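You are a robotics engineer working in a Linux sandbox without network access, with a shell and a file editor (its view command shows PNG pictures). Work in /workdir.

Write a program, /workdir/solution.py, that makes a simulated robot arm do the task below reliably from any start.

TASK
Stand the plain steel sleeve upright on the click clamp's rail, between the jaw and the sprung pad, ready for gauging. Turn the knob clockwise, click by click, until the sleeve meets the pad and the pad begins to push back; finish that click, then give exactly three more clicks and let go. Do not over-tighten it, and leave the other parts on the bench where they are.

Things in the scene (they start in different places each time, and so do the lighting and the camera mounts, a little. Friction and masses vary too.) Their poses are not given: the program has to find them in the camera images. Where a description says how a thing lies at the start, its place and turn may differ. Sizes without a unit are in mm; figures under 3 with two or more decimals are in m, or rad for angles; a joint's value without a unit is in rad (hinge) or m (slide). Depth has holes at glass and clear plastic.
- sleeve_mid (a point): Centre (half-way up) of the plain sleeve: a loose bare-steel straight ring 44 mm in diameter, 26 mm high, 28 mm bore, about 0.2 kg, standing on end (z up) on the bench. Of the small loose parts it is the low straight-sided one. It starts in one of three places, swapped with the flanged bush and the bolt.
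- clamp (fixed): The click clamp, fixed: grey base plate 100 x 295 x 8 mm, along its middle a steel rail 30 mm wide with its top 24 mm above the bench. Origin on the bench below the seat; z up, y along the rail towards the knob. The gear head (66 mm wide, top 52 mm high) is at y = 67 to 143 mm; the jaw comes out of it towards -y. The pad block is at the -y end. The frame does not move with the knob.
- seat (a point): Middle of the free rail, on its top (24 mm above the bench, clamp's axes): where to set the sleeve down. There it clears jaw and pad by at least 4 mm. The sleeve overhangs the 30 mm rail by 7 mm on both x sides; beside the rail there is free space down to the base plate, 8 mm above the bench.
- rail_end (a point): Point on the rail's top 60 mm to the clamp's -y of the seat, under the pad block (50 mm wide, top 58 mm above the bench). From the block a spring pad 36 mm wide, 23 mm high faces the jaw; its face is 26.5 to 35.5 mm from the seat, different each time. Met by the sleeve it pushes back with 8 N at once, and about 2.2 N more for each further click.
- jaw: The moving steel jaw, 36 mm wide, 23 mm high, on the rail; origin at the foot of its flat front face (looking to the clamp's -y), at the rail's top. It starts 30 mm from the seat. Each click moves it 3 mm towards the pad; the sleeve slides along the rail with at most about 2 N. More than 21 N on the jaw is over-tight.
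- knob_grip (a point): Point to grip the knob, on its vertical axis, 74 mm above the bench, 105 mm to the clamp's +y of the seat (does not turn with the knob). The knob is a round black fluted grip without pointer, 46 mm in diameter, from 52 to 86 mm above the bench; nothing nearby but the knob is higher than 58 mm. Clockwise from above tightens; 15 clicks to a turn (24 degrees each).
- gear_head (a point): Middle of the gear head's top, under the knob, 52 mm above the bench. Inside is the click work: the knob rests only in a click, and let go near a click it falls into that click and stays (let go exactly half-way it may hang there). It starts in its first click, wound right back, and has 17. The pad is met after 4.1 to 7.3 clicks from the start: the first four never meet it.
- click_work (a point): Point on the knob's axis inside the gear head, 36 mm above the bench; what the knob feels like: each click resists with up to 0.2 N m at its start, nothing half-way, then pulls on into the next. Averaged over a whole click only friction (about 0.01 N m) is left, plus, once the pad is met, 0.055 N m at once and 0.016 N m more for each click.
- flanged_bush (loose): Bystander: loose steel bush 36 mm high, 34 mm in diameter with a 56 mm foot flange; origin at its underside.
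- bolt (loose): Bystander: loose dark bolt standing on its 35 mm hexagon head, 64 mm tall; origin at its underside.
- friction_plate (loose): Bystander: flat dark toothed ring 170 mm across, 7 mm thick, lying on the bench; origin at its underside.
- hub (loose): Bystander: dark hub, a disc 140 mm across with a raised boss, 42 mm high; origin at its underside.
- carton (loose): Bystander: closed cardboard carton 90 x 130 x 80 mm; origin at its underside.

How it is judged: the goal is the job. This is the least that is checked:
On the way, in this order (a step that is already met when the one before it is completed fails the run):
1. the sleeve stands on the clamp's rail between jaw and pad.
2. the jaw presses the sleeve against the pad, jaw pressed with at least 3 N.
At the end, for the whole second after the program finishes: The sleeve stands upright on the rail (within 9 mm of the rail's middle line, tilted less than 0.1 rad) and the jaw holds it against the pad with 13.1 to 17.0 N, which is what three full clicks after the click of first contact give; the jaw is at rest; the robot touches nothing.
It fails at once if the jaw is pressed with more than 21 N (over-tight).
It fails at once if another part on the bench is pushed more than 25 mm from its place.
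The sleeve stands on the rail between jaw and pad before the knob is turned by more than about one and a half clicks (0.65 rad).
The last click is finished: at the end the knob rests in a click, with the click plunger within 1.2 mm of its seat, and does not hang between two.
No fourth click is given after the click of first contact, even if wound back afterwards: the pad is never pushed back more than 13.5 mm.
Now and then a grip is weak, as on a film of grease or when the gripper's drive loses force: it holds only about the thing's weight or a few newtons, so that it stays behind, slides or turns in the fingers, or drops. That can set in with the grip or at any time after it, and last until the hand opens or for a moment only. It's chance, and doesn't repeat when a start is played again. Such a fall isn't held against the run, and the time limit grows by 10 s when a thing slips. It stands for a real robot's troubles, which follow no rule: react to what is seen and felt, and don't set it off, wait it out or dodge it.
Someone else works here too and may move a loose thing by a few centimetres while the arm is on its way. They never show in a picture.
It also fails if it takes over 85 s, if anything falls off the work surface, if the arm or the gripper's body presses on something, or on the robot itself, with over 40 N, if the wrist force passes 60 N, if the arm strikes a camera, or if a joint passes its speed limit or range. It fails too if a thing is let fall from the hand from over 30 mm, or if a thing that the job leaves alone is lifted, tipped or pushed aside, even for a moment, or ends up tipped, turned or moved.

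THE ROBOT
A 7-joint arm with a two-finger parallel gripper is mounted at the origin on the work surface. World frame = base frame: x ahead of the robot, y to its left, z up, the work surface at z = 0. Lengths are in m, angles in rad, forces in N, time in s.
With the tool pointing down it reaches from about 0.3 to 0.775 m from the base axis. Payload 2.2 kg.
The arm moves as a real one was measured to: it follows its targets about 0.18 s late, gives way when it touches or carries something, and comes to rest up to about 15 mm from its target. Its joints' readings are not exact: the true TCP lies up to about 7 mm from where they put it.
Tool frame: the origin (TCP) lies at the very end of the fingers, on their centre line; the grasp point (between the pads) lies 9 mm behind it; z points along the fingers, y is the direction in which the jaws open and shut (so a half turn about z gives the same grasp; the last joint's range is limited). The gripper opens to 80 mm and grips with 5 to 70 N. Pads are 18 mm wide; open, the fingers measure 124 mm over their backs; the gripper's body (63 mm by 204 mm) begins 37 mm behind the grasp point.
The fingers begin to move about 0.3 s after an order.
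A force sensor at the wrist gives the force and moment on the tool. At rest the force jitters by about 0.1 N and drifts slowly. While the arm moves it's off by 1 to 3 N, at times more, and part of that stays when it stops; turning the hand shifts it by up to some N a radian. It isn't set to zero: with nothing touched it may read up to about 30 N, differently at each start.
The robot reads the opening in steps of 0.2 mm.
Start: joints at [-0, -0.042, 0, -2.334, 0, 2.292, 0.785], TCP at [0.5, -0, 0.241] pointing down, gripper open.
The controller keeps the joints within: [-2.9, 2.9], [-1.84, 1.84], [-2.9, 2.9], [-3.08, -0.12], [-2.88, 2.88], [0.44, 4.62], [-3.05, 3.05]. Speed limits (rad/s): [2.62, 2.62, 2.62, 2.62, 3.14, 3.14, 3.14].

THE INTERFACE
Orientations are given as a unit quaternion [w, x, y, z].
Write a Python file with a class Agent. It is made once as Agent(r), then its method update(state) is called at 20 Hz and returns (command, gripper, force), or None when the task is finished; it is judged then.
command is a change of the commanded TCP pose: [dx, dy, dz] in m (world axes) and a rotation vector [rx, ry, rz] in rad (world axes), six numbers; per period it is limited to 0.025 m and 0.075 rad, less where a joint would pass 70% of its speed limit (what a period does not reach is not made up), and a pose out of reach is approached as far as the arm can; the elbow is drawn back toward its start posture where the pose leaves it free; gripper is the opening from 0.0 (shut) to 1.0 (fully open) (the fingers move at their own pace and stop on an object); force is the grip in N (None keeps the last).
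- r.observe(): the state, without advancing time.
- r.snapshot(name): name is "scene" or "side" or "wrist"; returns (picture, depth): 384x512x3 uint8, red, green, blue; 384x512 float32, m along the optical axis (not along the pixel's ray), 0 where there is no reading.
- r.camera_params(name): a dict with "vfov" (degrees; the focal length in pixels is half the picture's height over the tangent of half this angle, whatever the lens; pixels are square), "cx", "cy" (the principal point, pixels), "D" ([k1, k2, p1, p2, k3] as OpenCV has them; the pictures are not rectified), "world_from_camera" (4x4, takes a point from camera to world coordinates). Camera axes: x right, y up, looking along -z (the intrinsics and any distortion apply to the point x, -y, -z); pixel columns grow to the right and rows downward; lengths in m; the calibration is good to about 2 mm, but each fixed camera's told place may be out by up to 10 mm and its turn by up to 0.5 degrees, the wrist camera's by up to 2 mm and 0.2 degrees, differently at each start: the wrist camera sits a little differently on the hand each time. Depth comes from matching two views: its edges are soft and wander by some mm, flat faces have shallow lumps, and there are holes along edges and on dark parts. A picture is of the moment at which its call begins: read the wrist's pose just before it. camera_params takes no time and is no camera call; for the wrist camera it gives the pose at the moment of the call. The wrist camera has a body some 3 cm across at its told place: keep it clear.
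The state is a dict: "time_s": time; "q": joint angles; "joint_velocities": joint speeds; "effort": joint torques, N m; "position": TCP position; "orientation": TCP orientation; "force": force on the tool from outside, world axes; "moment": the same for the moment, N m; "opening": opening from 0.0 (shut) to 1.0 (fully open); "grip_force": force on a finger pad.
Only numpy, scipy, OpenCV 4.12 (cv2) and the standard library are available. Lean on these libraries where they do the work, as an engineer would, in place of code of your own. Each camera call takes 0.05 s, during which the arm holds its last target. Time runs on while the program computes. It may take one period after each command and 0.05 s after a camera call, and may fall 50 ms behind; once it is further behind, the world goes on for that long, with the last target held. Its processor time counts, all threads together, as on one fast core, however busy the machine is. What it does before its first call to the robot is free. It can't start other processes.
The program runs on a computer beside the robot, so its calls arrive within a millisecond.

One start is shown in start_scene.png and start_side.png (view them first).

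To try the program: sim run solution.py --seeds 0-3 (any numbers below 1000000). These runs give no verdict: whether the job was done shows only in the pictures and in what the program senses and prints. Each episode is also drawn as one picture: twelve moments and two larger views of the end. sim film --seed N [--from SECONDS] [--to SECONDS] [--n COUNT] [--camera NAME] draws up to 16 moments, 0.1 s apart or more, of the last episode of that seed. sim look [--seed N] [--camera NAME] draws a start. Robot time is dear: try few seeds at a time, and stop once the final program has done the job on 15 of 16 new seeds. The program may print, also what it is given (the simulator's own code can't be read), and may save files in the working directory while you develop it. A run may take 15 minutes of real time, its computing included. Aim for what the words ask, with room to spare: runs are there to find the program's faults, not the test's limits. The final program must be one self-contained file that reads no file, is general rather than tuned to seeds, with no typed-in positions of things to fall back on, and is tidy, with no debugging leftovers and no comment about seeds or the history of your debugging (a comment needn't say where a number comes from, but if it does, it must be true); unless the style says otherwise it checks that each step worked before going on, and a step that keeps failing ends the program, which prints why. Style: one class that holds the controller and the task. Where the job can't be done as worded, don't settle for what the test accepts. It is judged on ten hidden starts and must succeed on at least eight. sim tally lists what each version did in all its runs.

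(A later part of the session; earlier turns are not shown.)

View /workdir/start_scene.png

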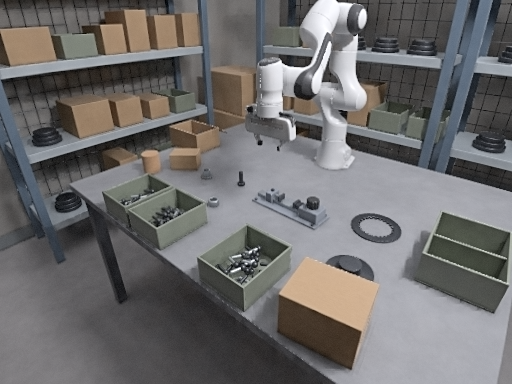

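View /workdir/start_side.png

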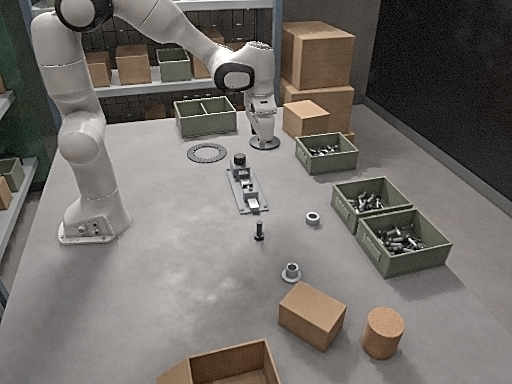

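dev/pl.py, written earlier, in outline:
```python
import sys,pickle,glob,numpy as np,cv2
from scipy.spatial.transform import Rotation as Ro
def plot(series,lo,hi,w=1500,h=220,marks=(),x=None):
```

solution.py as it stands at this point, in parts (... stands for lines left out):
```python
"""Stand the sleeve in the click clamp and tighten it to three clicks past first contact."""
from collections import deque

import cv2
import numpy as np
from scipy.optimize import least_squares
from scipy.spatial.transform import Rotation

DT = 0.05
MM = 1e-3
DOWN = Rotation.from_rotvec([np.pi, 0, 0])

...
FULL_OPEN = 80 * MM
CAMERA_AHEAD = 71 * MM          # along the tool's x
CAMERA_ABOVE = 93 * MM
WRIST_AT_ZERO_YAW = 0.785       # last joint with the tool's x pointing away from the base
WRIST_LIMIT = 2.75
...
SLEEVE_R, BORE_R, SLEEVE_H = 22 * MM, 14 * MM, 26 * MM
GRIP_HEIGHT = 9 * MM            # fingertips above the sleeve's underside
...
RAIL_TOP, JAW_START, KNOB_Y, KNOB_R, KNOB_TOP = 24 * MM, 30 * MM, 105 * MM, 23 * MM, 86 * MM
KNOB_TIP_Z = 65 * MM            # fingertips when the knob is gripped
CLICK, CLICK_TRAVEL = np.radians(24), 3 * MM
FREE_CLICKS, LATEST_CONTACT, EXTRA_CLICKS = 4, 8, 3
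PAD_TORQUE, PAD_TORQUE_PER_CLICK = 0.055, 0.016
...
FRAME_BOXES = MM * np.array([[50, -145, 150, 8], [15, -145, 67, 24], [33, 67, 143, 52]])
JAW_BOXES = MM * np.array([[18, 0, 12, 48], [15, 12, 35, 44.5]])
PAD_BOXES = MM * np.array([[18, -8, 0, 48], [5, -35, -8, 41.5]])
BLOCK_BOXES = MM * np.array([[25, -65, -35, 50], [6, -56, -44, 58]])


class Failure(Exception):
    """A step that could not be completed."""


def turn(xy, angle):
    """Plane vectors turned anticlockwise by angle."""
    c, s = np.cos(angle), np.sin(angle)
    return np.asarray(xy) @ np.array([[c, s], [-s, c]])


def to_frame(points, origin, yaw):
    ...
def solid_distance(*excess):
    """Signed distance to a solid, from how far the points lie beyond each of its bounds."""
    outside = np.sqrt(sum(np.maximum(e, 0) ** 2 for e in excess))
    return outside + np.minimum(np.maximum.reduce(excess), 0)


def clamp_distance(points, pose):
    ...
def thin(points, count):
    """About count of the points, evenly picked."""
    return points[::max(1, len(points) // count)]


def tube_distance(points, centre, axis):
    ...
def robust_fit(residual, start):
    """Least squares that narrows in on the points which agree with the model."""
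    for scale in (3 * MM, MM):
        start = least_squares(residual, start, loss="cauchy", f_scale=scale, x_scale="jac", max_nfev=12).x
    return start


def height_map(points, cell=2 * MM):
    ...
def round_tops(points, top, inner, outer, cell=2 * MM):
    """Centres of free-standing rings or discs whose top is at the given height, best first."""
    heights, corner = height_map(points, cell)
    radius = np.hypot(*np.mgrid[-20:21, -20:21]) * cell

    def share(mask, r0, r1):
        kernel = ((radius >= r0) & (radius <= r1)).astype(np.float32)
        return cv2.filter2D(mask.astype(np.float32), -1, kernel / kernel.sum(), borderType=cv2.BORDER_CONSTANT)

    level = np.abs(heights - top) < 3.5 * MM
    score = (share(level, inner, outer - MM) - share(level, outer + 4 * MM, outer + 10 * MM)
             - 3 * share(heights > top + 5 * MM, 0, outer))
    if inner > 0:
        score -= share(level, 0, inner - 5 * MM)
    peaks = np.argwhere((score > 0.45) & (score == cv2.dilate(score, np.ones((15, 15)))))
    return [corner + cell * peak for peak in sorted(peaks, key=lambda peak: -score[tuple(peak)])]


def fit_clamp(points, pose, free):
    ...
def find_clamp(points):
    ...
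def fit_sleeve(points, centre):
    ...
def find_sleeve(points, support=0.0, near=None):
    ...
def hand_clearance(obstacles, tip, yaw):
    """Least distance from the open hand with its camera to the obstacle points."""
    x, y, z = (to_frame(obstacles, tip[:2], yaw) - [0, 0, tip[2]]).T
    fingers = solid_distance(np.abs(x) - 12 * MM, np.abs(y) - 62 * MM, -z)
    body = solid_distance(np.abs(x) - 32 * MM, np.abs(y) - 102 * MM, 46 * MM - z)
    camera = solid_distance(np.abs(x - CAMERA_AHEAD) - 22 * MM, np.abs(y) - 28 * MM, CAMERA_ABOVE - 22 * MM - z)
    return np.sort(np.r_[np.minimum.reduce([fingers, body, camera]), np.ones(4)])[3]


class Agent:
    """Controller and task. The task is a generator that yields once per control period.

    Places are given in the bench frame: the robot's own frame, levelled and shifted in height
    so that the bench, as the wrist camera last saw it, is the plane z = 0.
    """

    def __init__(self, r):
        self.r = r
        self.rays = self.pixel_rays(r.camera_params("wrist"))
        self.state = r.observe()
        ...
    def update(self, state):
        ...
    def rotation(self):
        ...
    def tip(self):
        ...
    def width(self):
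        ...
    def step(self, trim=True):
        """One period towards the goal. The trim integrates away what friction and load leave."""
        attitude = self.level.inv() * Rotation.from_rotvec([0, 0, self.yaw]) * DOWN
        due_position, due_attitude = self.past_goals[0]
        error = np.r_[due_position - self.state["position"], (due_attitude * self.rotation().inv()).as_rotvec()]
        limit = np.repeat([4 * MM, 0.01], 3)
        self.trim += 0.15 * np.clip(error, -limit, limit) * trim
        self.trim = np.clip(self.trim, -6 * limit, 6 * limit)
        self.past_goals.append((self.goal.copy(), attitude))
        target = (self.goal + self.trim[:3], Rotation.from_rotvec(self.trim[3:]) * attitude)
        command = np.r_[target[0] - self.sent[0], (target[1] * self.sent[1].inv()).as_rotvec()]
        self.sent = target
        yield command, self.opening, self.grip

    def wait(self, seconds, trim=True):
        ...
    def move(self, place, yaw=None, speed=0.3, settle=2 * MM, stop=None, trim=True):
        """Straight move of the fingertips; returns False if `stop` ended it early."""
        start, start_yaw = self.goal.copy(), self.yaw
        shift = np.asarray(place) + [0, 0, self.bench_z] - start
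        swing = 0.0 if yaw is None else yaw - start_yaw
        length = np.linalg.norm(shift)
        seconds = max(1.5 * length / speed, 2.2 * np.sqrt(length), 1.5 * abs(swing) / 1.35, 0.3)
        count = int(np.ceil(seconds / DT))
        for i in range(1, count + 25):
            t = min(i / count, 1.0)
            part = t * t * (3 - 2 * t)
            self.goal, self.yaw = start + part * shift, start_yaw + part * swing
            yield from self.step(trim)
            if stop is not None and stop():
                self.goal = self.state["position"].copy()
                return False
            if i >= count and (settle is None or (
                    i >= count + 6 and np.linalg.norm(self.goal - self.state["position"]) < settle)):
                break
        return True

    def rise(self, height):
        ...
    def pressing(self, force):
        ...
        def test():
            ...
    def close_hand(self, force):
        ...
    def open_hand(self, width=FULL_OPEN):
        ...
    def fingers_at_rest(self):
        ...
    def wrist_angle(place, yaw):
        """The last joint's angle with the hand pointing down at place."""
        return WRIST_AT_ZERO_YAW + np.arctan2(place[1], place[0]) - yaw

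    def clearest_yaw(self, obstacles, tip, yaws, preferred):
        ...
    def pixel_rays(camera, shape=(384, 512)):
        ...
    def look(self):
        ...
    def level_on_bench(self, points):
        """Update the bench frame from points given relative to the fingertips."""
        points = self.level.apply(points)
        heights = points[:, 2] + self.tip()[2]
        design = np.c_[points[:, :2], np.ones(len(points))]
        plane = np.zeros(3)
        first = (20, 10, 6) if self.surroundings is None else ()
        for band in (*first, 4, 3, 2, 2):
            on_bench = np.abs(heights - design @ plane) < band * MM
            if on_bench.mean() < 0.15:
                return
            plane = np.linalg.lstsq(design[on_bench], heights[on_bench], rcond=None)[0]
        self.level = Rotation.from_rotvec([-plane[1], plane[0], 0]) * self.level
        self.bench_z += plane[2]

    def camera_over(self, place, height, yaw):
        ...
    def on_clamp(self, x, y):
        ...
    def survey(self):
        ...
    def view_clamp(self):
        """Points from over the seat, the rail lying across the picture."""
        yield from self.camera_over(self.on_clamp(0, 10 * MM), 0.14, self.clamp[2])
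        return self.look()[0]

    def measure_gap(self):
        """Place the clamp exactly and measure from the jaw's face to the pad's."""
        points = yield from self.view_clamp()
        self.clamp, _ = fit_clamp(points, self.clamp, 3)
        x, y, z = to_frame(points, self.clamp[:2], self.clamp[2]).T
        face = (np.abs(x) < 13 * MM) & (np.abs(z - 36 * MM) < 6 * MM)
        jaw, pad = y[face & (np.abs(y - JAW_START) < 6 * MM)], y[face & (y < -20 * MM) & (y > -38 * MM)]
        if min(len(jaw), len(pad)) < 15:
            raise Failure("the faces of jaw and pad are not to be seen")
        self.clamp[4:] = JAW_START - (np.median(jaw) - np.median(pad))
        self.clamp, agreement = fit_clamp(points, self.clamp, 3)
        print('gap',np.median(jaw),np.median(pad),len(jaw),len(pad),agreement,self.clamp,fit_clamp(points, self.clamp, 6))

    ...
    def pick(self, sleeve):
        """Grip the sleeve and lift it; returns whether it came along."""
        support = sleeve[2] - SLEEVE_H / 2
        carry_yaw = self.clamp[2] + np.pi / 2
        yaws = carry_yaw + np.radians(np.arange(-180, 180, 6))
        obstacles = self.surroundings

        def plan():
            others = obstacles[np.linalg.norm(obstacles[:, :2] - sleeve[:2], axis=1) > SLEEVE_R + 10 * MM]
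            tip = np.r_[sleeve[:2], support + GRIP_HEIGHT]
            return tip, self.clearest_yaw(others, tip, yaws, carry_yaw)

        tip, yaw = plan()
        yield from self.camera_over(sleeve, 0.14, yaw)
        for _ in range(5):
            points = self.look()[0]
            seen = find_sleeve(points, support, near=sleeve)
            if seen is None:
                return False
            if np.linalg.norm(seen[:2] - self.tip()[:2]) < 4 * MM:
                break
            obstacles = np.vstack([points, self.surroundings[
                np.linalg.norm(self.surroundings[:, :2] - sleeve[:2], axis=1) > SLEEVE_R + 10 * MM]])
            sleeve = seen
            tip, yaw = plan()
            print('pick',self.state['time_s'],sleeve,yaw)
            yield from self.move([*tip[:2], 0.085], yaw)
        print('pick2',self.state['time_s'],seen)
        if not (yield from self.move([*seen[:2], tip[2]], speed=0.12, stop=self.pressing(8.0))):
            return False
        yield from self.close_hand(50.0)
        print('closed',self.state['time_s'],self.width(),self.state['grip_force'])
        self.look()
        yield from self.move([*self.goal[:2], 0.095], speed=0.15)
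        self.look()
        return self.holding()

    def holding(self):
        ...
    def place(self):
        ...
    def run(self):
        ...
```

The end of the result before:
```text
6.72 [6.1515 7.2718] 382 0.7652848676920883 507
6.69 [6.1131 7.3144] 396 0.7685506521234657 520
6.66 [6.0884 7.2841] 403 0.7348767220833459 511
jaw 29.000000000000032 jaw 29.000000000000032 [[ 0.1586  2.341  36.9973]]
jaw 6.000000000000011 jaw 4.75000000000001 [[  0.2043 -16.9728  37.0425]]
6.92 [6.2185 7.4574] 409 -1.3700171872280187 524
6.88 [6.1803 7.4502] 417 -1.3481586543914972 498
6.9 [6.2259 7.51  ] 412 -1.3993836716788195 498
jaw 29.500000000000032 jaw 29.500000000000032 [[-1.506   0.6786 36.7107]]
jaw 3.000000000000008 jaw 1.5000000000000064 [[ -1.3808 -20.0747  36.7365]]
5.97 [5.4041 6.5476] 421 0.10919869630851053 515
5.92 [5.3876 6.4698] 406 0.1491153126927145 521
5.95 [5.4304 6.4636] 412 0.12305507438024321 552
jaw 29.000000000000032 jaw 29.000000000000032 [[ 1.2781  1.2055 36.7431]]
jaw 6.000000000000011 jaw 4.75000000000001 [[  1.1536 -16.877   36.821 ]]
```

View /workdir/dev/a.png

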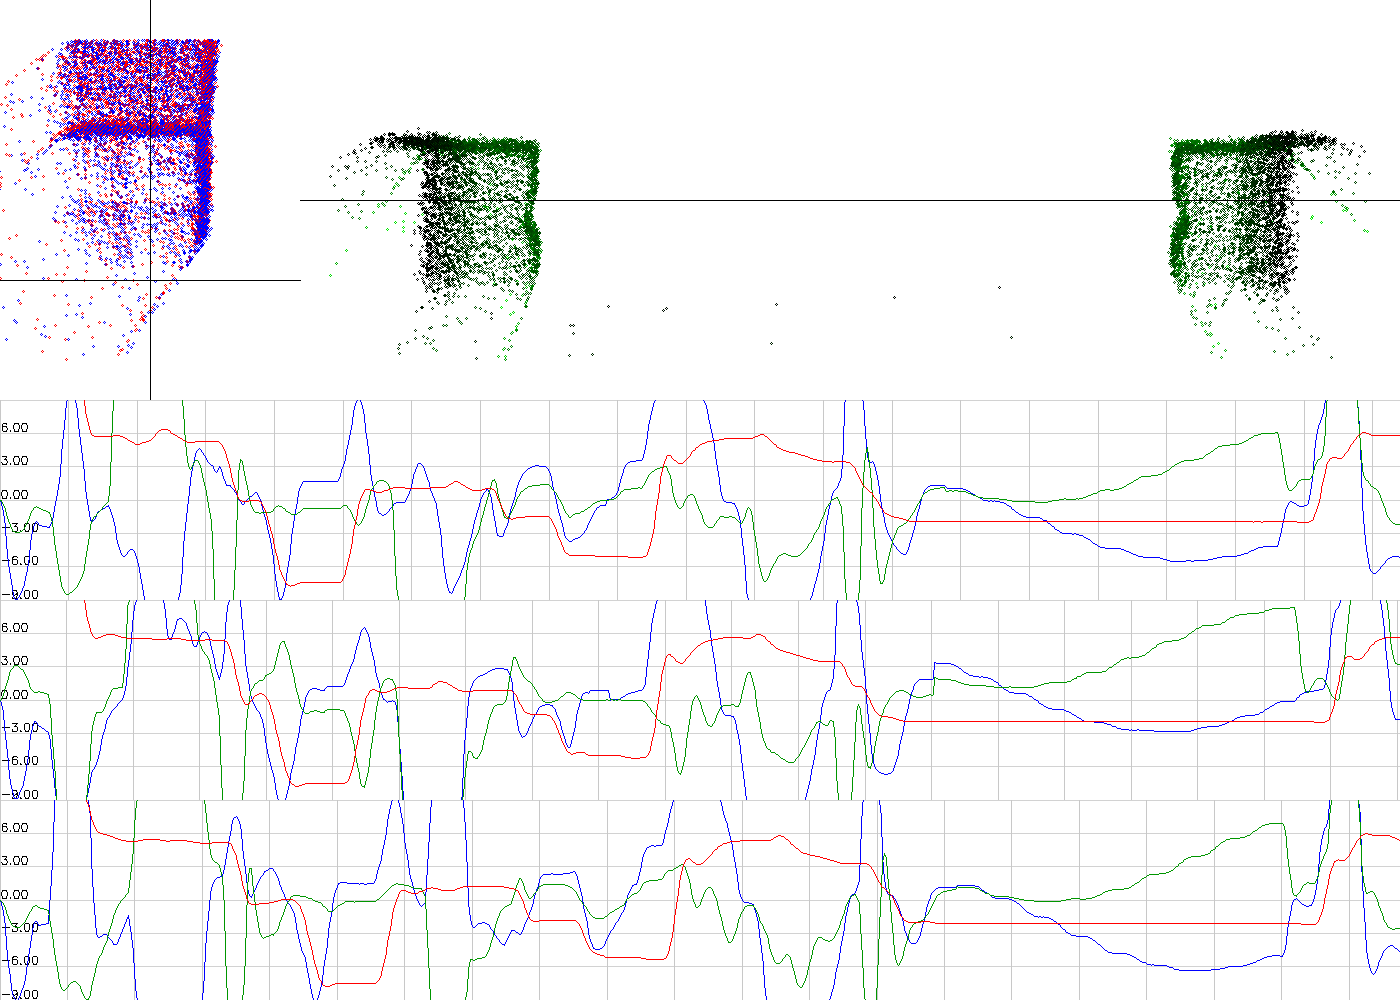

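```bash
cd /workdir; cp solution.py dev/sol_v1.py; cat > solution.py <<'E'
"""Stand the sleeve in the click clamp and tighten it to three clicks past first contact.

The wrist camera finds the clamp and the sleeve by fitting their shapes to its depth picture.
The wrist torque confirms each click and tells where the pad is met. After every let-go the
camera checks the result, and whatever slipped is done again.
"""
from collections import deque, namedtuple

import cv2
import numpy as np
from scipy.optimize import least_squares
from scipy.spatial import cKDTree
from scipy.spatial.transform import Rotation

DT = 0.05
MM = 1e-3
UP = np.array([0.0, 0.0, 1.0])
ATTEMPTS = 5

# Hand.
FULL_OPEN = 80 * MM
GRIP_FORCE = 50.0
CAMERA_AHEAD, CAMERA_ABOVE = 71 * MM, 93 * MM
FINGER_FRONT = 10 * MM          # the fingers' camera-side face, as depth pictures show it
WRIST_AT_ZERO_YAW = 0.785       # last joint with the tool's x pointing away from the base
WRIST_LIMIT = 2.6
MAX_LEAN = 0.65
CARRY_Z, CLEAR_Z = 0.095, 0.12  # fingertip heights: above the small parts, and above the knob

# Sleeve.
SLEEVE_R, BORE_R, SLEEVE_H = 22 * MM, 14 * MM, 26 * MM
GRIP_DEPTH = 4 * MM             # fingertips beyond the sleeve's centre
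UPRIGHT = 0.2                   # tilt up to which the sleeve is handled as standing

# Clamp, in its own frame.
RAIL_TOP, JAW_START = 24 * MM, 30 * MM
KNOB_Y, KNOB_R, KNOB_TOP, KNOB_TIP_Z = 105 * MM, 23 * MM, 86 * MM, 65 * MM
CLICK, CLICK_TRAVEL, CLICK_STEPS = np.radians(24), 3 * MM, 18
FREE_CLICKS, EXTRA_CLICKS = 4, 3
PAD_TORQUE, PAD_TORQUE_PER_CLICK = 0.055, 0.016
GAP_SHORTFALL, JAW_SHORTFALL = 0.7 * MM, 1.0 * MM   # depth pictures make solids a little too big

# Boxes as (half width, y from, y to, top); the y of jaw, pad and block count from jaw or pad face.
FRAME_BOXES = MM * np.array([[50, -145, 150, 8], [15, -145, 67, 24], [33, 67, 143, 52]])
JAW_BOXES = MM * np.array([[18, 0, 12, 48], [15, 12, 35, 44.5]])
PAD_BOXES = MM * np.array([[18, -8, 0, 48], [5, -35, -8, 41.5]])
BLOCK_BOXES = MM * np.array([[25, -65, -35, 50], [6, -56, -44, 58]])

Clamp = namedtuple("Clamp", "origin yaw jaw free_pad")   # jaw, free_pad: y of the two faces
Sleeve = namedtuple("Sleeve", "centre axis")


class Failure(Exception):
    """A step that could not be completed."""


# Geometry

def turn(xy, angle):
    """Plane vectors turned anticlockwise by angle."""
    c, s = np.cos(angle), np.sin(angle)
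    return np.asarray(xy) @ np.array([[c, s], [-s, c]])


def attitude(yaw, lean):
    """The hand pointing down, its camera towards yaw, and leant over to the camera's side."""
    return Rotation.from_euler("ZYX", [yaw, lean, np.pi])


def in_clamp(points, clamp):
    return np.concatenate([turn(points[..., :2] - clamp.origin, -clamp.yaw), points[..., 2:]], axis=-1)


def on_clamp(clamp, x, y):
    return clamp.origin + turn([x, y], clamp.yaw)


def within(points, place, radius):
    """Which points lie within radius of a place, seen from above."""
    return np.linalg.norm(points[:, :2] - place[:2], axis=1) < radius


def thin(points, count):
    """About count of the points, evenly picked."""
    return points[::max(1, len(points) // count)]


def tilt(sleeve):
    return np.arccos(min(abs(sleeve.axis[2]), 1.0))


def solid_distance(*excess):
    """Signed distance to a solid, from how far the points lie beyond each of its bounds."""
    outside = np.sqrt(sum(np.maximum(e, 0) ** 2 for e in excess))
    return outside + np.minimum(np.maximum.reduce(excess), 0)


def clamp_distance(points, clamp):
    """Signed distance to the clamp or the bench."""
    x, y, z = in_clamp(points, clamp).T
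    pad = min(clamp.free_pad, clamp.jaw - 2 * SLEEVE_R)
    parts = [z, solid_distance(np.hypot(x, y - KNOB_Y) - KNOB_R, z - KNOB_TOP)]
    for boxes, shift in ((FRAME_BOXES, 0), (JAW_BOXES, clamp.jaw), (PAD_BOXES, pad), (BLOCK_BOXES, clamp.free_pad)):
        for half, y0, y1, top in boxes:
            parts.append(solid_distance(np.abs(x) - half, np.maximum(y0 + shift - y, y - y1 - shift), z - top))
    return np.minimum.reduce(parts)


def sleeve_distance(points, sleeve):
    offset = points - sleeve.centre
    along = offset @ sleeve.axis
    radial = np.linalg.norm(offset - np.outer(along, sleeve.axis), axis=1)
    return solid_distance(np.maximum(radial - SLEEVE_R, BORE_R - radial), np.abs(along) - SLEEVE_H / 2)


def hand_clearance(obstacles, tip, yaw, lean):
    """Distance from the open hand with its camera to the obstacles, a few stray points aside."""
    x, y, z = ((obstacles - tip) @ attitude(yaw, lean).as_matrix()).T
    fingers = solid_distance(np.abs(x) - 12 * MM, np.abs(y) - 62 * MM, z)
    body = solid_distance(np.abs(x) - 32 * MM, np.abs(y) - 102 * MM, z + 46 * MM)
    camera = solid_distance(np.abs(x - CAMERA_AHEAD) - 22 * MM, np.abs(y) - 28 * MM, z + CAMERA_ABOVE - 22 * MM)
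    return np.sort(np.r_[np.minimum.reduce([fingers, body, camera]), np.ones(4)])[3]


# Finding things in the depth points

def robust_fit(residual, start):
    """Least squares that narrows in on the points which agree with the model."""
    for scale in (3 * MM, MM):
        start = least_squares(residual, start, loss="cauchy", f_scale=scale, x_scale="jac", max_nfev=12).x
    return start


def agreement(distances):
    """The share of points that lie on a fitted shape."""
    return np.mean(np.abs(distances) < 2.5 * MM)


def round_tops(points, top, inner, outer, cell=2 * MM):
    """Centres of free-standing rings or discs whose top is at the given height, best first."""
    points = points[within(points, np.zeros(2), 0.95)]
    if len(points) == 0:
        return []
    corner = points[:, :2].min(axis=0)
    index = ((points[:, :2] - corner) / cell).astype(int)
    heights = np.full(index.max(axis=0) + 1, -1, np.float32)
    np.maximum.at(heights, tuple(index.T), points[:, 2].astype(np.float32))
    heights = np.where(heights < -0.5, cv2.dilate(heights, np.ones((3, 3))), heights)
    radius = np.hypot(*np.mgrid[-20:21, -20:21]) * cell

    def share(mask, r0, r1):
        kernel = ((radius >= r0) & (radius <= r1)).astype(np.float32)
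        return cv2.filter2D(mask.astype(np.float32), -1, kernel / kernel.sum(), borderType=cv2.BORDER_CONSTANT)

    level = np.abs(heights - top) < 3.5 * MM
    score = (share(level, inner, outer - MM) - share(level, outer + 4 * MM, outer + 10 * MM)
             - 3 * share(heights > top + 5 * MM, 0, outer))
    if inner > 0:
        score -= share(level, 0, inner - 5 * MM)
    peaks = np.argwhere((score > 0.45) & (score == cv2.dilate(score, np.ones((15, 15)))))
    return [corner + cell * (peak + 0.5) for peak in sorted(peaks, key=lambda peak: -score[tuple(peak)])[:3]]


def fit_clamp(points, clamp):
    """The clamp with its place and yaw refined, or None if the points do not show it."""
    x, y, _ = in_clamp(points, clamp).T
    points = thin(points[(np.abs(x) < 0.06) & (np.abs(y) < 0.155)], 6000)
    if len(points) < 500:
        return None

    def posed(p):
        return clamp._replace(origin=p[:2], yaw=p[2])

    fitted = posed(robust_fit(lambda p: clamp_distance(points, posed(p)), np.r_[clamp.origin, clamp.yaw]))
    return fitted if agreement(clamp_distance(points, fitted)) > 0.65 else None


def find_clamp(points):
    """The clamp in an overview: its knob first, then the direction of its rail."""
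    for knob in round_tops(points, KNOB_TOP, 0, KNOB_R - 2 * MM):
        near = thin(points[within(points, knob, 0.26) & (points[:, 2] > 5 * MM)], 1200)
        guesses = [Clamp(knob - turn([0, KNOB_Y], yaw), yaw, JAW_START, -31 * MM)
                   for yaw in np.radians(np.arange(-180, 180, 3))]
        clamp = fit_clamp(points, max(guesses, key=lambda guess: agreement(clamp_distance(near, guess))))
        if clamp is not None:
            return clamp
    return None


def fit_sleeve(points, guesses):
    """The best sleeve refined from the guesses, or None if the points do not show one."""
    if len(points) < 80:
        return None
    points = thin(points, 600)

    def refined(guess):
        across = np.linalg.svd(guess.axis[None])[2][1:]

        def posed(p):
            axis = guess.axis + p[3:] @ across
            return Sleeve(p[:3], axis / np.linalg.norm(axis))

        return posed(robust_fit(lambda p: sleeve_distance(points, posed(p)), np.r_[guess.centre, 0, 0]))

    best = min(map(refined, guesses), key=lambda s: np.log1p((sleeve_distance(points, s) / MM) ** 2).sum())
    return best if agreement(sleeve_distance(points, best)) > 0.7 else None


def loose_points(points, clamp, place, radius):
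    """The points around a place that belong to neither bench nor clamp."""
    points = points[within(points, place, radius)]
    return points[clamp_distance(points, clamp) > 4 * MM]


def find_standing_sleeve(points, clamp, support=0.0):
    """The sleeve standing on a support of the given height, or None."""
    for place in round_tops(points, support + SLEEVE_H, BORE_R + MM, SLEEVE_R):
        guess = Sleeve(np.r_[place, support + SLEEVE_H / 2], UP)
        sleeve = fit_sleeve(loose_points(points, clamp, place, SLEEVE_R + 3 * MM), [guess])
        if sleeve is not None:
            return sleeve
    return None


def find_fallen_sleeve(points, clamp, known):
    """The sleeve in any attitude, among the points that are new since `known` was seen."""
    points = points[within(points, np.zeros(2), 0.85) & (points[:, 2] > 5 * MM) & (points[:, 2] < 0.11)]
    points = points[clamp_distance(points, clamp) > 4 * MM]
    points = points[cKDTree(known[known[:, 2] > 3 * MM]).query(points, distance_upper_bound=0.01)[0] > 7 * MM]
    axes = [UP] + [np.r_[turn([np.sin(lean), 0], yaw), np.cos(lean)] for lean, span in ((0.8, 2), (np.pi / 2, 1))
                   for yaw in np.arange(0, span, span / 4) * np.pi]
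    for _ in range(3):
        if len(points) < 80:
            break
        seeds = thin(points, 300)
        place = seeds[np.argmax(cKDTree(points).query_ball_point(seeds, 25 * MM, return_length=True))]
        for _ in range(3):
            heap = np.linalg.norm(points - place, axis=1) < 32 * MM
            place = points[heap].mean(axis=0)
        sleeve = fit_sleeve(points[heap], [Sleeve(place - 10 * MM * UP, axis) for axis in axes])
        if sleeve is not None:
            return sleeve
        points = points[~heap]
    return None


# Reading the knob's torque; angles are in clicks

def click_was_felt(angles, torques):
    """Whether one click's turn had the click work's resist-then-pull torque, in step with the hand."""
    phase = np.linspace(0.02, 0.96, 48)
    torque = np.interp(phase, np.maximum.accumulate(angles), torques)
    fits = []
    for lag in np.arange(-0.5, 0.5, 0.02):
        tooth = np.interp(phase - lag, [0.11, 0.89], [1, -1], period=1)
        line = np.polyfit(tooth, torque, 1)
        fits.append((np.std(torque - np.polyval(line, tooth)), line[0], lag))
    misfit, height, lag = min(fits)
    return misfit < 0.04 and height > 0.11 and abs(lag) < 0.13


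def felt_contact(angles, torques):
    """The angle at which the pad's torque set in, or None if no such step shows yet.

    The torque is fitted as a pattern that repeats every click, a slow sensor drift, and the pad.
    """
    angle = np.arange(angles[0] + 0.2, angles[-1], 0.02)
    torque = np.interp(angle, np.maximum.accumulate(angles), torques)
    onsets = angle[(angle > max(angle[0] + 1.2, FREE_CLICKS)) & (angle < angle[-1] - 1.2)]
    if len(onsets) < 10:
        return None
    pattern = np.eye(50)[np.arange(len(angle)) % 50]
    drift = np.vander(angle - angle.mean(), 5)[:, :-1]
    basis = np.linalg.qr(np.c_[pattern, drift])[0]
    past = angle[:, None] - onsets
    pad = (past > 0) * (PAD_TORQUE + PAD_TORQUE_PER_CLICK * past)
    pad -= basis @ (basis.T @ pad)
    match, energy = torque @ pad, np.sum(pad ** 2, axis=0)
    best = np.argmax(match / np.sqrt(energy))
    return onsets[best] if 0.55 < match[best] / energy[best] < 1.7 else None


def last_click(contact):
    """The click to end in. Contact within a hair of a click's rest counts to the click just made."""
    return int(np.ceil(contact - 0.04)) + EXTRA_CLICKS


class Agent:
    """Controller and task. The task is a generator that yields once per control period.

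    Places are given in the bench frame: the robot's own frame, levelled and shifted in height
    so that the bench, as the wrist camera last saw it, is the plane z = 0.
    """

    def __init__(self, r):
        self.r = r
        self.rays = self.pixel_rays(r.camera_params("wrist"))
        self.state = r.observe()
        self.camera_shift = np.zeros(3)
        self.level, self.bench_z = Rotation.identity(), 0.0
        self.goal = self.state["position"].copy()
        self.yaw, self.lean = self.hand_yaw(), 0.0
        self.sent = (self.goal.copy(), self.rotation())
        self.past_goals = deque([self.sent] * 5, maxlen=5)
        self.trim = np.zeros(6)
        self.opening = 1.0
        self.clamp = None
        self.surroundings = None    # the overview's points, without the sleeve
        self.free_spot = None       # where the sleeve first stood
        self.task = self.run()

    def update(self, state):
        self.state = state
        try:
            return next(self.task, None)
        except Failure as failure:
            print(f"Stopped: {failure}.")
            return None

    def run(self):
        self.calibrate_camera()
        sleeve = yield from self.survey()
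        yield from self.measure_gap()
        yield from self.seat_sleeve(sleeve)
        yield from self.tighten()

    # Motion

    def rotation(self):
        return Rotation.from_quat(self.state["orientation"], scalar_first=True)

    def hand_yaw(self):
        ahead = self.rotation().apply([1, 0, 0])
        return np.arctan2(ahead[1], ahead[0])

    def tip(self):
        return self.state["position"] - self.bench_z * UP

    def width(self):
        return self.state["opening"] * FULL_OPEN

    def step(self, yielding=False):
        """One period towards the goal.

        The trim integrates away the error that friction and load leave, measured against the goal
        that is due after the arm's lag. A yielding hand is trimmed in yaw only, so that it does
        not fight what it touches.
        """
        wanted = self.level.inv() * attitude(self.yaw, self.lean)
        due_position, due_attitude = self.past_goals[0]
        self.past_goals.append((self.goal.copy(), wanted))
        error = np.r_[due_position - self.state["position"], (due_attitude * self.rotation().inv()).as_rotvec()]
        if yielding:
            error[:5] = 0
        limit = np.repeat([4 * MM, 0.01], 3)
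        self.trim = np.clip(self.trim + 0.15 * np.clip(error, -limit, limit), -6 * limit, 6 * limit)
        target = (self.goal + self.trim[:3], Rotation.from_rotvec(self.trim[3:]) * wanted)
        command = np.r_[target[0] - self.sent[0], (target[1] * self.sent[1].inv()).as_rotvec()]
        self.sent = target
        yield command, self.opening, GRIP_FORCE

    def wait(self, seconds, yielding=False):
        for _ in range(round(seconds / DT)):
            yield from self.step(yielding)

    def move(self, place, yaw=None, lean=None, speed=0.3, settle=2 * MM, stop=None):
        """Straight move of the fingertips; returns False if `stop` ended it early."""
        start = np.r_[self.goal, self.yaw, self.lean]
        change = np.r_[np.asarray(place) + self.bench_z * UP,
                       self.yaw if yaw is None else yaw, self.lean if lean is None else lean] - start
        length = np.linalg.norm(change[:3])
        seconds = max(1.5 * length / speed, 2.2 * np.sqrt(length), 1.15 * np.hypot(change[3], 2 * change[4]), 0.3)
        count = int(np.ceil(seconds / DT))
        close_for = 0
        for i in range(1, count + (1 if settle is None else 30)):
            t = min(i / count, 1.0)
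            pose = start + t * t * (3 - 2 * t) * change
            self.goal, self.yaw, self.lean = pose[:3], pose[3], pose[4]
            yield from self.step()
            if stop is not None and stop():
                self.goal = self.state["position"].copy()
                return False
            if i > count + 3:
                close_for = close_for + 1 if np.linalg.norm(self.goal - self.state["position"]) < settle else 0
                if close_for == 3:
                    break
        return True

    def rise(self, height):
        if self.tip()[2] < height:
            yield from self.move([*self.goal[:2], height], settle=None)

    def pressing(self, force):
        """A test of whether something has come to push the hand up with more than the given force."""
        rest = self.state["force"][2]
        recent = deque([0.0, 0.0], maxlen=2)

        def test():
            recent.append(self.state["force"][2] - rest)
            return min(recent) > force

        return test

    def set_fingers(self, width):
        """Open or close the hand and wait for the fingers to stop."""
        self.opening = width / FULL_OPEN
        yield from self.wait(0.45, yielding=True)
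        for _ in range(12):
            before = self.width()
            yield from self.wait(0.15, yielding=True)
            if abs(self.width() - before) < 0.3 * MM:
                return

    @staticmethod
    def wrist_angle(place, yaw):
        """The last joint's angle with the hand pointing down at place."""
        return WRIST_AT_ZERO_YAW + np.arctan2(place[1], place[0]) - yaw

    def clearest(self, obstacles, poses, preferred_yaw):
        """Of poses (tip, yaw, lean) the reachable one that keeps the hand clear, near a preferred yaw."""
        obstacles = thin(obstacles[within(obstacles, poses[0][0], 0.17) & (obstacles[:, 2] > 5 * MM)], 3000)
        poses = [pose for pose in poses if abs(self.wrist_angle(*pose[:2])) < WRIST_LIMIT]
        if not poses:
            raise Failure("the wrist cannot turn as far as the grip needs")
        return max(poses, key=lambda pose: min(hand_clearance(obstacles, *pose), 18 * MM)
                   - 3 * MM * abs(pose[1] - preferred_yaw))

    # Vision

    @staticmethod
    def pixel_rays(camera, shape=(384, 512)):
        focal = shape[0] / 2 / np.tan(np.radians(camera["vfov"]) / 2)
        matrix = np.array([[focal, 0, camera["cx"]], [0, focal, camera["cy"]], [0, 0, 1]])
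        pixels = np.stack(np.meshgrid(np.arange(shape[1]), np.arange(shape[0])), axis=-1).astype(float)
        plane = cv2.undistortPoints(pixels.reshape(-1, 1, 2), matrix, np.asarray(camera["D"])).reshape(-1, 2)
        return np.c_[plane[:, 0], -plane[:, 1], -np.ones(len(plane))]

    def depth_points(self):
        """A wrist picture as points in the tool frame, and which of its pixels have a reading."""
        self.state = self.r.observe()
        camera = self.r.camera_params("wrist")["world_from_camera"]
        depth = self.r.snapshot("wrist")[1]
        to_tool = self.rotation().as_matrix().T
        place = to_tool @ (camera[:3, 3] - self.state["position"]) + self.camera_shift
        return (self.rays * depth.reshape(-1, 1)) @ (to_tool @ camera[:3, :3]).T + place, depth > 0

    def calibrate_camera(self):
        """Correct the camera's place on the hand by where it sees the open fingers."""
        points, seen = self.depth_points()
        x, y, z = points[seen.ravel()].T
        pads = (np.abs(z + 9 * MM) < 5 * MM) & (np.abs(x) < 20 * MM)
        inner = [y[pads & (np.abs(x + 2 * MM) < 5 * MM) & (np.abs(side * y - 40 * MM) < 6 * MM)] for side in (1, -1)]
        front = x[pads & (x > 0) & (np.abs(np.abs(y) - 45 * MM) < 2.5 * MM)]
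        if min(map(len, (*inner, front))) < 20:
            raise Failure("the wrist camera does not see the fingers")
        self.camera_shift[:2] = FINGER_FRONT - np.median(front), -(np.median(inner[0]) + np.median(inner[1])) / 2

    def look(self):
        """The wrist camera's points in the bench frame, without the hand and what it holds."""
        points, seen = self.depth_points()
        x, y, z = points.T.reshape(3, *seen.shape)
        hand = seen & (z < 20 * MM) & (np.abs(x) < 35 * MM) & (np.abs(y) < 0.11)
        clear = seen & (cv2.dilate(hand.astype(np.uint8), np.ones((15, 15))) == 0)
        points = points[clear.ravel()] @ self.rotation().as_matrix().T
        self.level_on_bench(thin(points, 5000))
        return points @ self.level.as_matrix().T + self.tip()

    def level_on_bench(self, points):
        """Update the bench frame from points given relative to the fingertips."""
        points = self.level.apply(points)
        heights = points[:, 2] + self.tip()[2]
        design = np.c_[points[:, :2], np.ones(len(points))]
        plane = np.zeros(3)
        wide_bands = (20, 10, 6) if self.surroundings is None else ()
        for band in (*wide_bands, 4, 3, 2, 2):
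            on_bench = np.abs(heights - design @ plane) < band * MM
            if on_bench.mean() < 0.15:
                return
            plane = np.linalg.lstsq(design[on_bench], heights[on_bench], rcond=None)[0]
        self.level = Rotation.from_rotvec([-plane[1], plane[0], 0]) * self.level
        self.bench_z += plane[2]

    def look_down_on(self, place, height, yaw):
        """Bring the camera straight over a place, with the fingertips at the given height, and look."""
        yield from self.move([*(place[:2] - turn([CAMERA_AHEAD, 0], yaw)), height], yaw, 0.0, settle=6 * MM)
        return self.look()

    def overviews(self):
        """Places high over the working area from which to search it."""
        return [[0.53, side, 0.37] for side in (0.0, -0.2, 0.2)]

    def survey(self):
        """Look over the bench until the clamp and the sleeve are both found."""
        views = []
        for place in self.overviews():
            yield from self.move(place, 0.0, speed=0.4, settle=8 * MM)
            views.append(self.look())
            self.surroundings = np.vstack(views)
            self.clamp = self.clamp or find_clamp(views[-1])
            sleeve = self.clamp and find_standing_sleeve(self.surroundings, self.clamp)
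            if sleeve:
                self.surroundings = self.surroundings[~within(self.surroundings, sleeve.centre, SLEEVE_R + 15 * MM)]
                return sleeve
        raise Failure(f"the {'sleeve' if self.clamp else 'clamp'} is not to be seen")

    def relocate_clamp(self, points):
        """The joint readings err differently in each posture, so the clamp is placed anew in each."""
        clamp = fit_clamp(points, self.clamp)
        if clamp is None:
            raise Failure("the clamp is not where it was seen before")
        self.clamp = clamp

    def view_clamp(self):
        """Points from over the seat, the rail lying across the picture."""
        yield from self.rise(CLEAR_Z)
        self.opening = 1.0
        points = yield from self.look_down_on(on_clamp(self.clamp, 0, 10 * MM), 0.14, self.clamp.yaw)
        self.relocate_clamp(points)
        return points

    def measure_gap(self):
        """Find the pad's face by its distance from the jaw's."""
        points = yield from self.view_clamp()
        for _ in range(ATTEMPTS):
            x, y, z = in_clamp(points, self.clamp).T
            y = y[(np.abs(x) < 13 * MM) & (np.abs(z - 36 * MM) < 6 * MM)]
            jaw, pad = y[np.abs(y - JAW_START) < 6 * MM], y[(y < -20 * MM) & (y > -39 * MM)]
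            if min(len(jaw), len(pad)) >= 15:
                gap = np.median(jaw) - np.median(pad) + GAP_SHORTFALL
                self.clamp = self.clamp._replace(free_pad=JAW_START - gap)
                return
            points = self.look()
        raise Failure("the faces of jaw and pad are not to be seen")

    def seated_sleeve(self, points):
        """The sleeve if it stands squarely on the rail between jaw and pad, else None."""
        sleeve = find_standing_sleeve(points[within(points, self.clamp.origin, 0.08)], self.clamp, RAIL_TOP)
        if sleeve is None:
            return None
        x, y, z = in_clamp(sleeve.centre, self.clamp)
        square = abs(x) < 6 * MM and abs(z - RAIL_TOP - SLEEVE_H / 2) < 2.5 * MM and tilt(sleeve) < 0.08
        return sleeve if square and abs(y) < 30 * MM else None

    # The sleeve

    def seat_sleeve(self, sleeve):
        """Bring the sleeve onto the rail, fetching it again from wherever a slip leaves it."""
        for _ in range(ATTEMPTS):
            if (yield from self.pick(sleeve)) and (yield from self.place()):
                if self.seated_sleeve((yield from self.view_clamp())):
                    return
            sleeve = yield from self.search()
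            if within(sleeve.centre[None], self.clamp.origin, 20 * MM)[0]:
                if self.seated_sleeve((yield from self.view_clamp())):
                    return
        raise Failure("the sleeve could not be stood on the rail")

    def search(self):
        """Find the sleeve again: below the hand first, then anywhere."""
        self.opening = 1.0
        yield from self.rise(CLEAR_Z)
        here = [*(self.tip()[:2] - turn([30 * MM, 0], self.yaw)), 0.2]
        for place, yaw in [(here, self.yaw)] + [(place, 0.0) for place in self.overviews()]:
            yield from self.move(place, yaw, 0.0, settle=8 * MM)
            yield from self.wait(0.3)
            points = self.look()
            sleeve = (find_standing_sleeve(points, self.clamp)
                      or find_fallen_sleeve(points, self.clamp, self.surroundings))
            if sleeve:
                return sleeve
        raise Failure("the sleeve is lost")

    def plan_grip(self, sleeve, obstacles, preferred_yaw):
        """Tip, yaw and lean for a grip across the sleeve's diameter, as nearly along its axis as may be."""
        if tilt(sleeve) < UPRIGHT:
            angles = [(yaw, 0.0) for yaw in preferred_yaw + np.radians(np.arange(-300, 300, 6))]
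        else:
            axis = sleeve.axis * np.copysign(1, sleeve.axis[2])
            heading = np.arctan2(axis[1], axis[0])
            lean = np.clip(tilt(sleeve) - MAX_LEAN, 0, MAX_LEAN)
            angles = [(heading + k * np.pi, lean * (-1) ** k) for k in range(-3, 4)]
            if tilt(sleeve) > np.pi / 2 - UPRIGHT:
                angles += [(yaw, -lean) for yaw, lean in angles]
        poses = [(sleeve.centre + attitude(yaw, lean).apply([0, 0, GRIP_DEPTH]), yaw, lean) for yaw, lean in angles]
        return self.clearest(obstacles[~within(obstacles, sleeve.centre, SLEEVE_R + 10 * MM)], poses, preferred_yaw)

    def sight_sleeve(self, points, sleeve):
        """The sleeve in a new view, given where it was last seen."""
        if tilt(sleeve) < UPRIGHT and sleeve.centre[2] < SLEEVE_H * 0.7:
            return find_standing_sleeve(points[within(points, sleeve.centre, 0.12)], self.clamp)
        return fit_sleeve(loose_points(points, self.clamp, sleeve.centre, 30 * MM), [sleeve])

    def pick(self, sleeve):
        """Grip the sleeve and lift it; returns whether it came along."""
        tip, yaw, lean = self.plan_grip(sleeve, self.surroundings, self.clamp.yaw + np.pi / 2)
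        points = yield from self.look_down_on(sleeve.centre, 0.14, yaw)
        aimed_at = None
        for _ in range(ATTEMPTS):
            sleeve = self.sight_sleeve(points, sleeve)
            if sleeve is None:
                return False
            tip, yaw, lean = self.plan_grip(sleeve, np.vstack([points, self.surroundings]), yaw)
            if aimed_at is not None and np.linalg.norm(tip - aimed_at) < 4 * MM and abs(yaw - self.yaw) < 0.15:
                break
            aimed_at = tip
            above = tip - attitude(yaw, lean).apply([0, 0, 76 * MM])
            yield from self.move(above, yaw, lean)
            points = self.look()
        else:
            return False
        if not (yield from self.move(tip, yaw, lean, speed=0.12, settle=1.5 * MM, stop=self.pressing(8.0))):
            return False
        yield from self.set_fingers(0.0)
        if self.free_spot is None:
            self.free_spot = sleeve.centre[:2]
        height = max(CARRY_Z, tip[2] + 0.05) + 0.03 * abs(lean)
        return self.holding() and (yield from self.move([*self.goal[:2], height], speed=0.15, settle=6 * MM,
                                                        stop=self.dropped))

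    def holding(self):
        return abs(self.width() - 2 * SLEEVE_R) < 5 * MM

    def dropped(self):
        return not self.holding()

    def held_sleeve(self):
        """The sleeve's centre in the tool frame and the lean that stands it upright, or None."""
        points, seen = self.depth_points()
        points = points[seen.ravel()]
        points = points[(np.abs(points[:, 1]) < 17 * MM) & (np.linalg.norm(points, axis=1) < 36 * MM)]
        guesses = [Sleeve(-GRIP_DEPTH * UP, np.array([np.sin(a), 0, np.cos(a)])) for a in (0, -0.9, 0.9)]
        sleeve = fit_sleeve(points, guesses)
        return sleeve and (sleeve.centre, np.arctan(sleeve.axis[0] / sleeve.axis[2]))

    def place(self):
        """Set the held sleeve down in the middle of the free rail; returns whether it got there."""
        middle = (self.clamp.jaw + self.clamp.free_pad) / 2
        square = self.clamp.yaw + np.pi / 2
        tip = np.r_[on_clamp(self.clamp, 0, middle), RAIL_TOP + SLEEVE_H / 2 - GRIP_DEPTH]
        beside = self.surroundings[np.abs(in_clamp(self.surroundings, self.clamp)[:, 0]) > 0.06]
        _, yaw, _ = self.clearest(beside, [(tip, square + np.radians(a), 0.0) for a in range(-28, 29, 4)], square)
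        held = self.held_sleeve()
        if held and abs(held[1]) < UPRIGHT and self.lean == 0:
            if not (yield from self.move([*tip[:2], CARRY_Z], yaw, speed=0.25, stop=self.dropped)):
                return False
            self.relocate_clamp(self.look())
            held = self.held_sleeve()
            if held and abs(held[1]) < UPRIGHT:
                centre = np.r_[on_clamp(self.clamp, 0, middle), RAIL_TOP + SLEEVE_H / 2]
                if (yield from self.set_down(centre - attitude(yaw, 0).apply(held[0]))):
                    return True
        if self.holding():
            yield from self.stand_on_bench()
        return False

    def stand_on_bench(self):
        """Put a sleeve that is held askew, or would not go into the clamp, upright on the bench."""
        yield from self.rise(CLEAR_Z)
        offset, lean = self.held_sleeve() or (-GRIP_DEPTH * UP, 0.0)
        left = abs(lean) - min(abs(lean), MAX_LEAN)
        lean = np.clip(lean, -MAX_LEAN, MAX_LEAN)
        centre = np.r_[self.free_spot, SLEEVE_H / 2 * np.cos(left) + SLEEVE_R * np.sin(left)]
        poses = [(centre - attitude(yaw, lean).apply(offset), yaw, lean)
                 for yaw in self.yaw + np.radians(np.arange(-300, 300, 10))]
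        tip, yaw, lean = self.clearest(self.surroundings, poses, self.yaw)
        if (yield from self.move([*tip[:2], CLEAR_Z], yaw, lean, speed=0.25, settle=6 * MM, stop=self.dropped)):
            if not (yield from self.set_down(tip)) and self.holding():
                raise Failure("there is no free place to put the sleeve down")

    def set_down(self, tip):
        """Lower the sleeve until it stands, and let go; keeps hold if it meets something too early."""
        if not (yield from self.move(tip + 37 * MM * UP, settle=1.5 * MM, stop=self.dropped)):
            return False
        touching = self.pressing(5.0)
        if (yield from self.move(tip + 4 * MM * UP, speed=0.06, settle=None, stop=touching)):
            yield from self.move(tip - 3 * MM * UP, speed=0.015, stop=touching)
        if self.tip()[2] > tip[2] + 8 * MM:
            return False
        yield from self.set_fingers(66 * MM)
        return True

    # The knob

    def tighten(self):
        """Turn to the third click after that of first contact, and see that the jaw went that far."""
        contact = (JAW_START - self.clamp.free_pad - 2 * SLEEVE_R) / CLICK_TRAVEL
        position = 0
        for _ in range(ATTEMPTS):
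            contact = yield from self.turn_knob(position, contact)
            position = yield from self.read_jaw()
            if position == last_click(contact):
                print(f"Done: the pad was met at {contact:.2f} clicks and the knob rests in click {position:.0f}.")
                return
            if position > last_click(contact):
                raise Failure(f"the jaw stands at {position} clicks, beyond click {last_click(contact)}")
        raise Failure("the knob keeps slipping in the fingers")

    def read_jaw(self):
        """The clicks made so far, by the camera: a whole number, or a half if the knob hangs."""
        points = yield from self.view_clamp()
        sleeve = self.seated_sleeve(points)
        if sleeve is None:
            raise Failure("the sleeve no longer stands on the rail")
        x, y, z = in_clamp(points, self.clamp).T
        points = points[(np.abs(np.abs(x) - 14 * MM) < 6 * MM) & (y > -10 * MM) & (y < 66 * MM) & (z > 27 * MM)]
        to_sleeve = sleeve_distance(points, sleeve)

        def misfit(jaw):
            distance = np.minimum(to_sleeve, clamp_distance(points, self.clamp._replace(jaw=jaw)))
            return np.log1p((distance / MM) ** 2).sum()

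        jaw = min(MM * np.arange(-8, 33, 0.25), key=misfit) + JAW_SHORTFALL
        self.clamp = self.clamp._replace(jaw=jaw)
        clicks = (JAW_START - jaw) / CLICK_TRAVEL
        return round(clicks) if abs(clicks - round(clicks)) < 0.3 else np.floor(clicks) + 0.5

    def grip_knob(self, clicks):
        """Grip the knob on its axis, the wrist wound back far enough for so many clicks."""
        knob = on_clamp(self.clamp, 0, KNOB_Y)
        yaw = self.wrist_angle(knob, 0) - WRIST_LIMIT + (clicks + 0.5) * CLICK
        for _ in range(ATTEMPTS):
            points = yield from self.look_down_on(knob, CLEAR_Z, yaw)
            top = points[within(points, knob, KNOB_R + 12 * MM) & (np.abs(points[:, 2] - KNOB_TOP) < 5 * MM)]
            if len(top) < 200:
                continue
            outline = cv2.moments(cv2.convexHull((top[:, :2] / MM).astype(np.float32)))
            knob = MM * np.array([outline["m10"], outline["m01"]]) / outline["m00"]
            yield from self.move([*knob, 0.1], settle=4 * MM)
            if (yield from self.move([*knob, KNOB_TIP_Z], speed=0.08, settle=MM, stop=self.pressing(8.0))):
                yield from self.set_fingers(0.0)
                if abs(self.width() - 2 * KNOB_R) < 8 * MM:
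                    return
            yield from self.set_fingers(FULL_OPEN)
            yield from self.rise(CLEAR_Z)
        raise Failure("the knob could not be gripped")

    def swing(self, clicks):
        """Turn the gripped knob clockwise; returns the hand's turn and the torque, period by period."""
        start, yaws, torques = self.yaw, [], []
        for i in range(CLICK_STEPS + 6):
            yaws.append(self.hand_yaw())
            torques.append(self.state["moment"][2])
            t = min((i + 1) / CLICK_STEPS, 1.0)
            self.yaw = start - clicks * CLICK * t * t * (3 - 2 * t)
            yield from self.step(yielding=True)
        return (np.angle(np.exp(1j * (start - np.array(yaws)))) / CLICK), np.array(torques)

    def turn_knob(self, position, expected):
        """Click on from position in one grip, until the last click or a slip; returns the contact angle.

        The contact is the one felt, provided it roughly agrees with the one expected.
        """
        contact = expected
        yield from self.grip_knob(last_click(expected + 0.6) - position)
        if position % 1:
            yield from self.swing(0.5)
        angles, torques = np.empty(0), np.empty(0)
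        while position % 1 == 0 and position < last_click(contact):
            angle, torque = yield from self.swing(1)
            if not click_was_felt(angle, torque):
                print(f"The knob slipped in click {position + 1}.")
                # It may have snapped ahead of the hand: make sure it does not fall into one click more.
                yield from self.swing(-0.2)
                break
            angles, torques = np.r_[angles, position + angle], np.r_[torques, torque]
            position += 1
            felt = felt_contact(angles, torques)
            if felt is not None and abs(felt - expected) < 0.6:
                contact = felt
        yield from self.set_fingers(FULL_OPEN)
        return contact
E
cat > dev/off.py <<'E'
import sys; sys.path.insert(0,'dev'); sys.path.insert(0,'.')
from pl import *
from solution import *
for f in sys.argv[1:]:
    sn,log,marks,g,yaw=load(f); t=g('time_s'); i1=np.argmax(t>=marks[1]); a=(yaw[i1]-yaw)/np.radians(24)+.02
    for S in (g('moment')[:,2],g('effort')[:,6]):
      print([(lambda m:(int(click_was_felt(a[(t>=marks[k-1])&m]-k+2,S[(t>=marks[k-1])&m])),(lambda v:v and round(float(v),2))(felt_contact(a[m],S[m]))))((t>=marks[1])&(t<=marks[k])) for k in range(2,len(marks))])
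E
python3 dev/off.py dev/log/*.pkl
```

```text
[(1, None), (1, None), (1, None), (1, None), (1, None), (1, 4.48), (1, 4.5), (1, 4.5)]
[(0, None), (1, None), (1, None), (1, None), (1, None), (1, 4.5), (1, 4.5), (1, 4.5)]
[(1, None), (1, None), (1, None), (1, None), (1, None), (1, None), (1, 5.74), (1, 5.96), (1, 5.96)]
[(0, None), (1, None), (1, None), (1, None), (1, None), (1, None), (1, None), (1, 5.94), (1, 5.96)]
[(1, None), (1, None), (1, None), (1, None), (1, None), (1, None), (1, 5.04), (1, 5.04)]
[(0, None), (1, None), (1, None), (1, None), (1, None), (1, None), (1, 5.04), (1, 5.04)]
```

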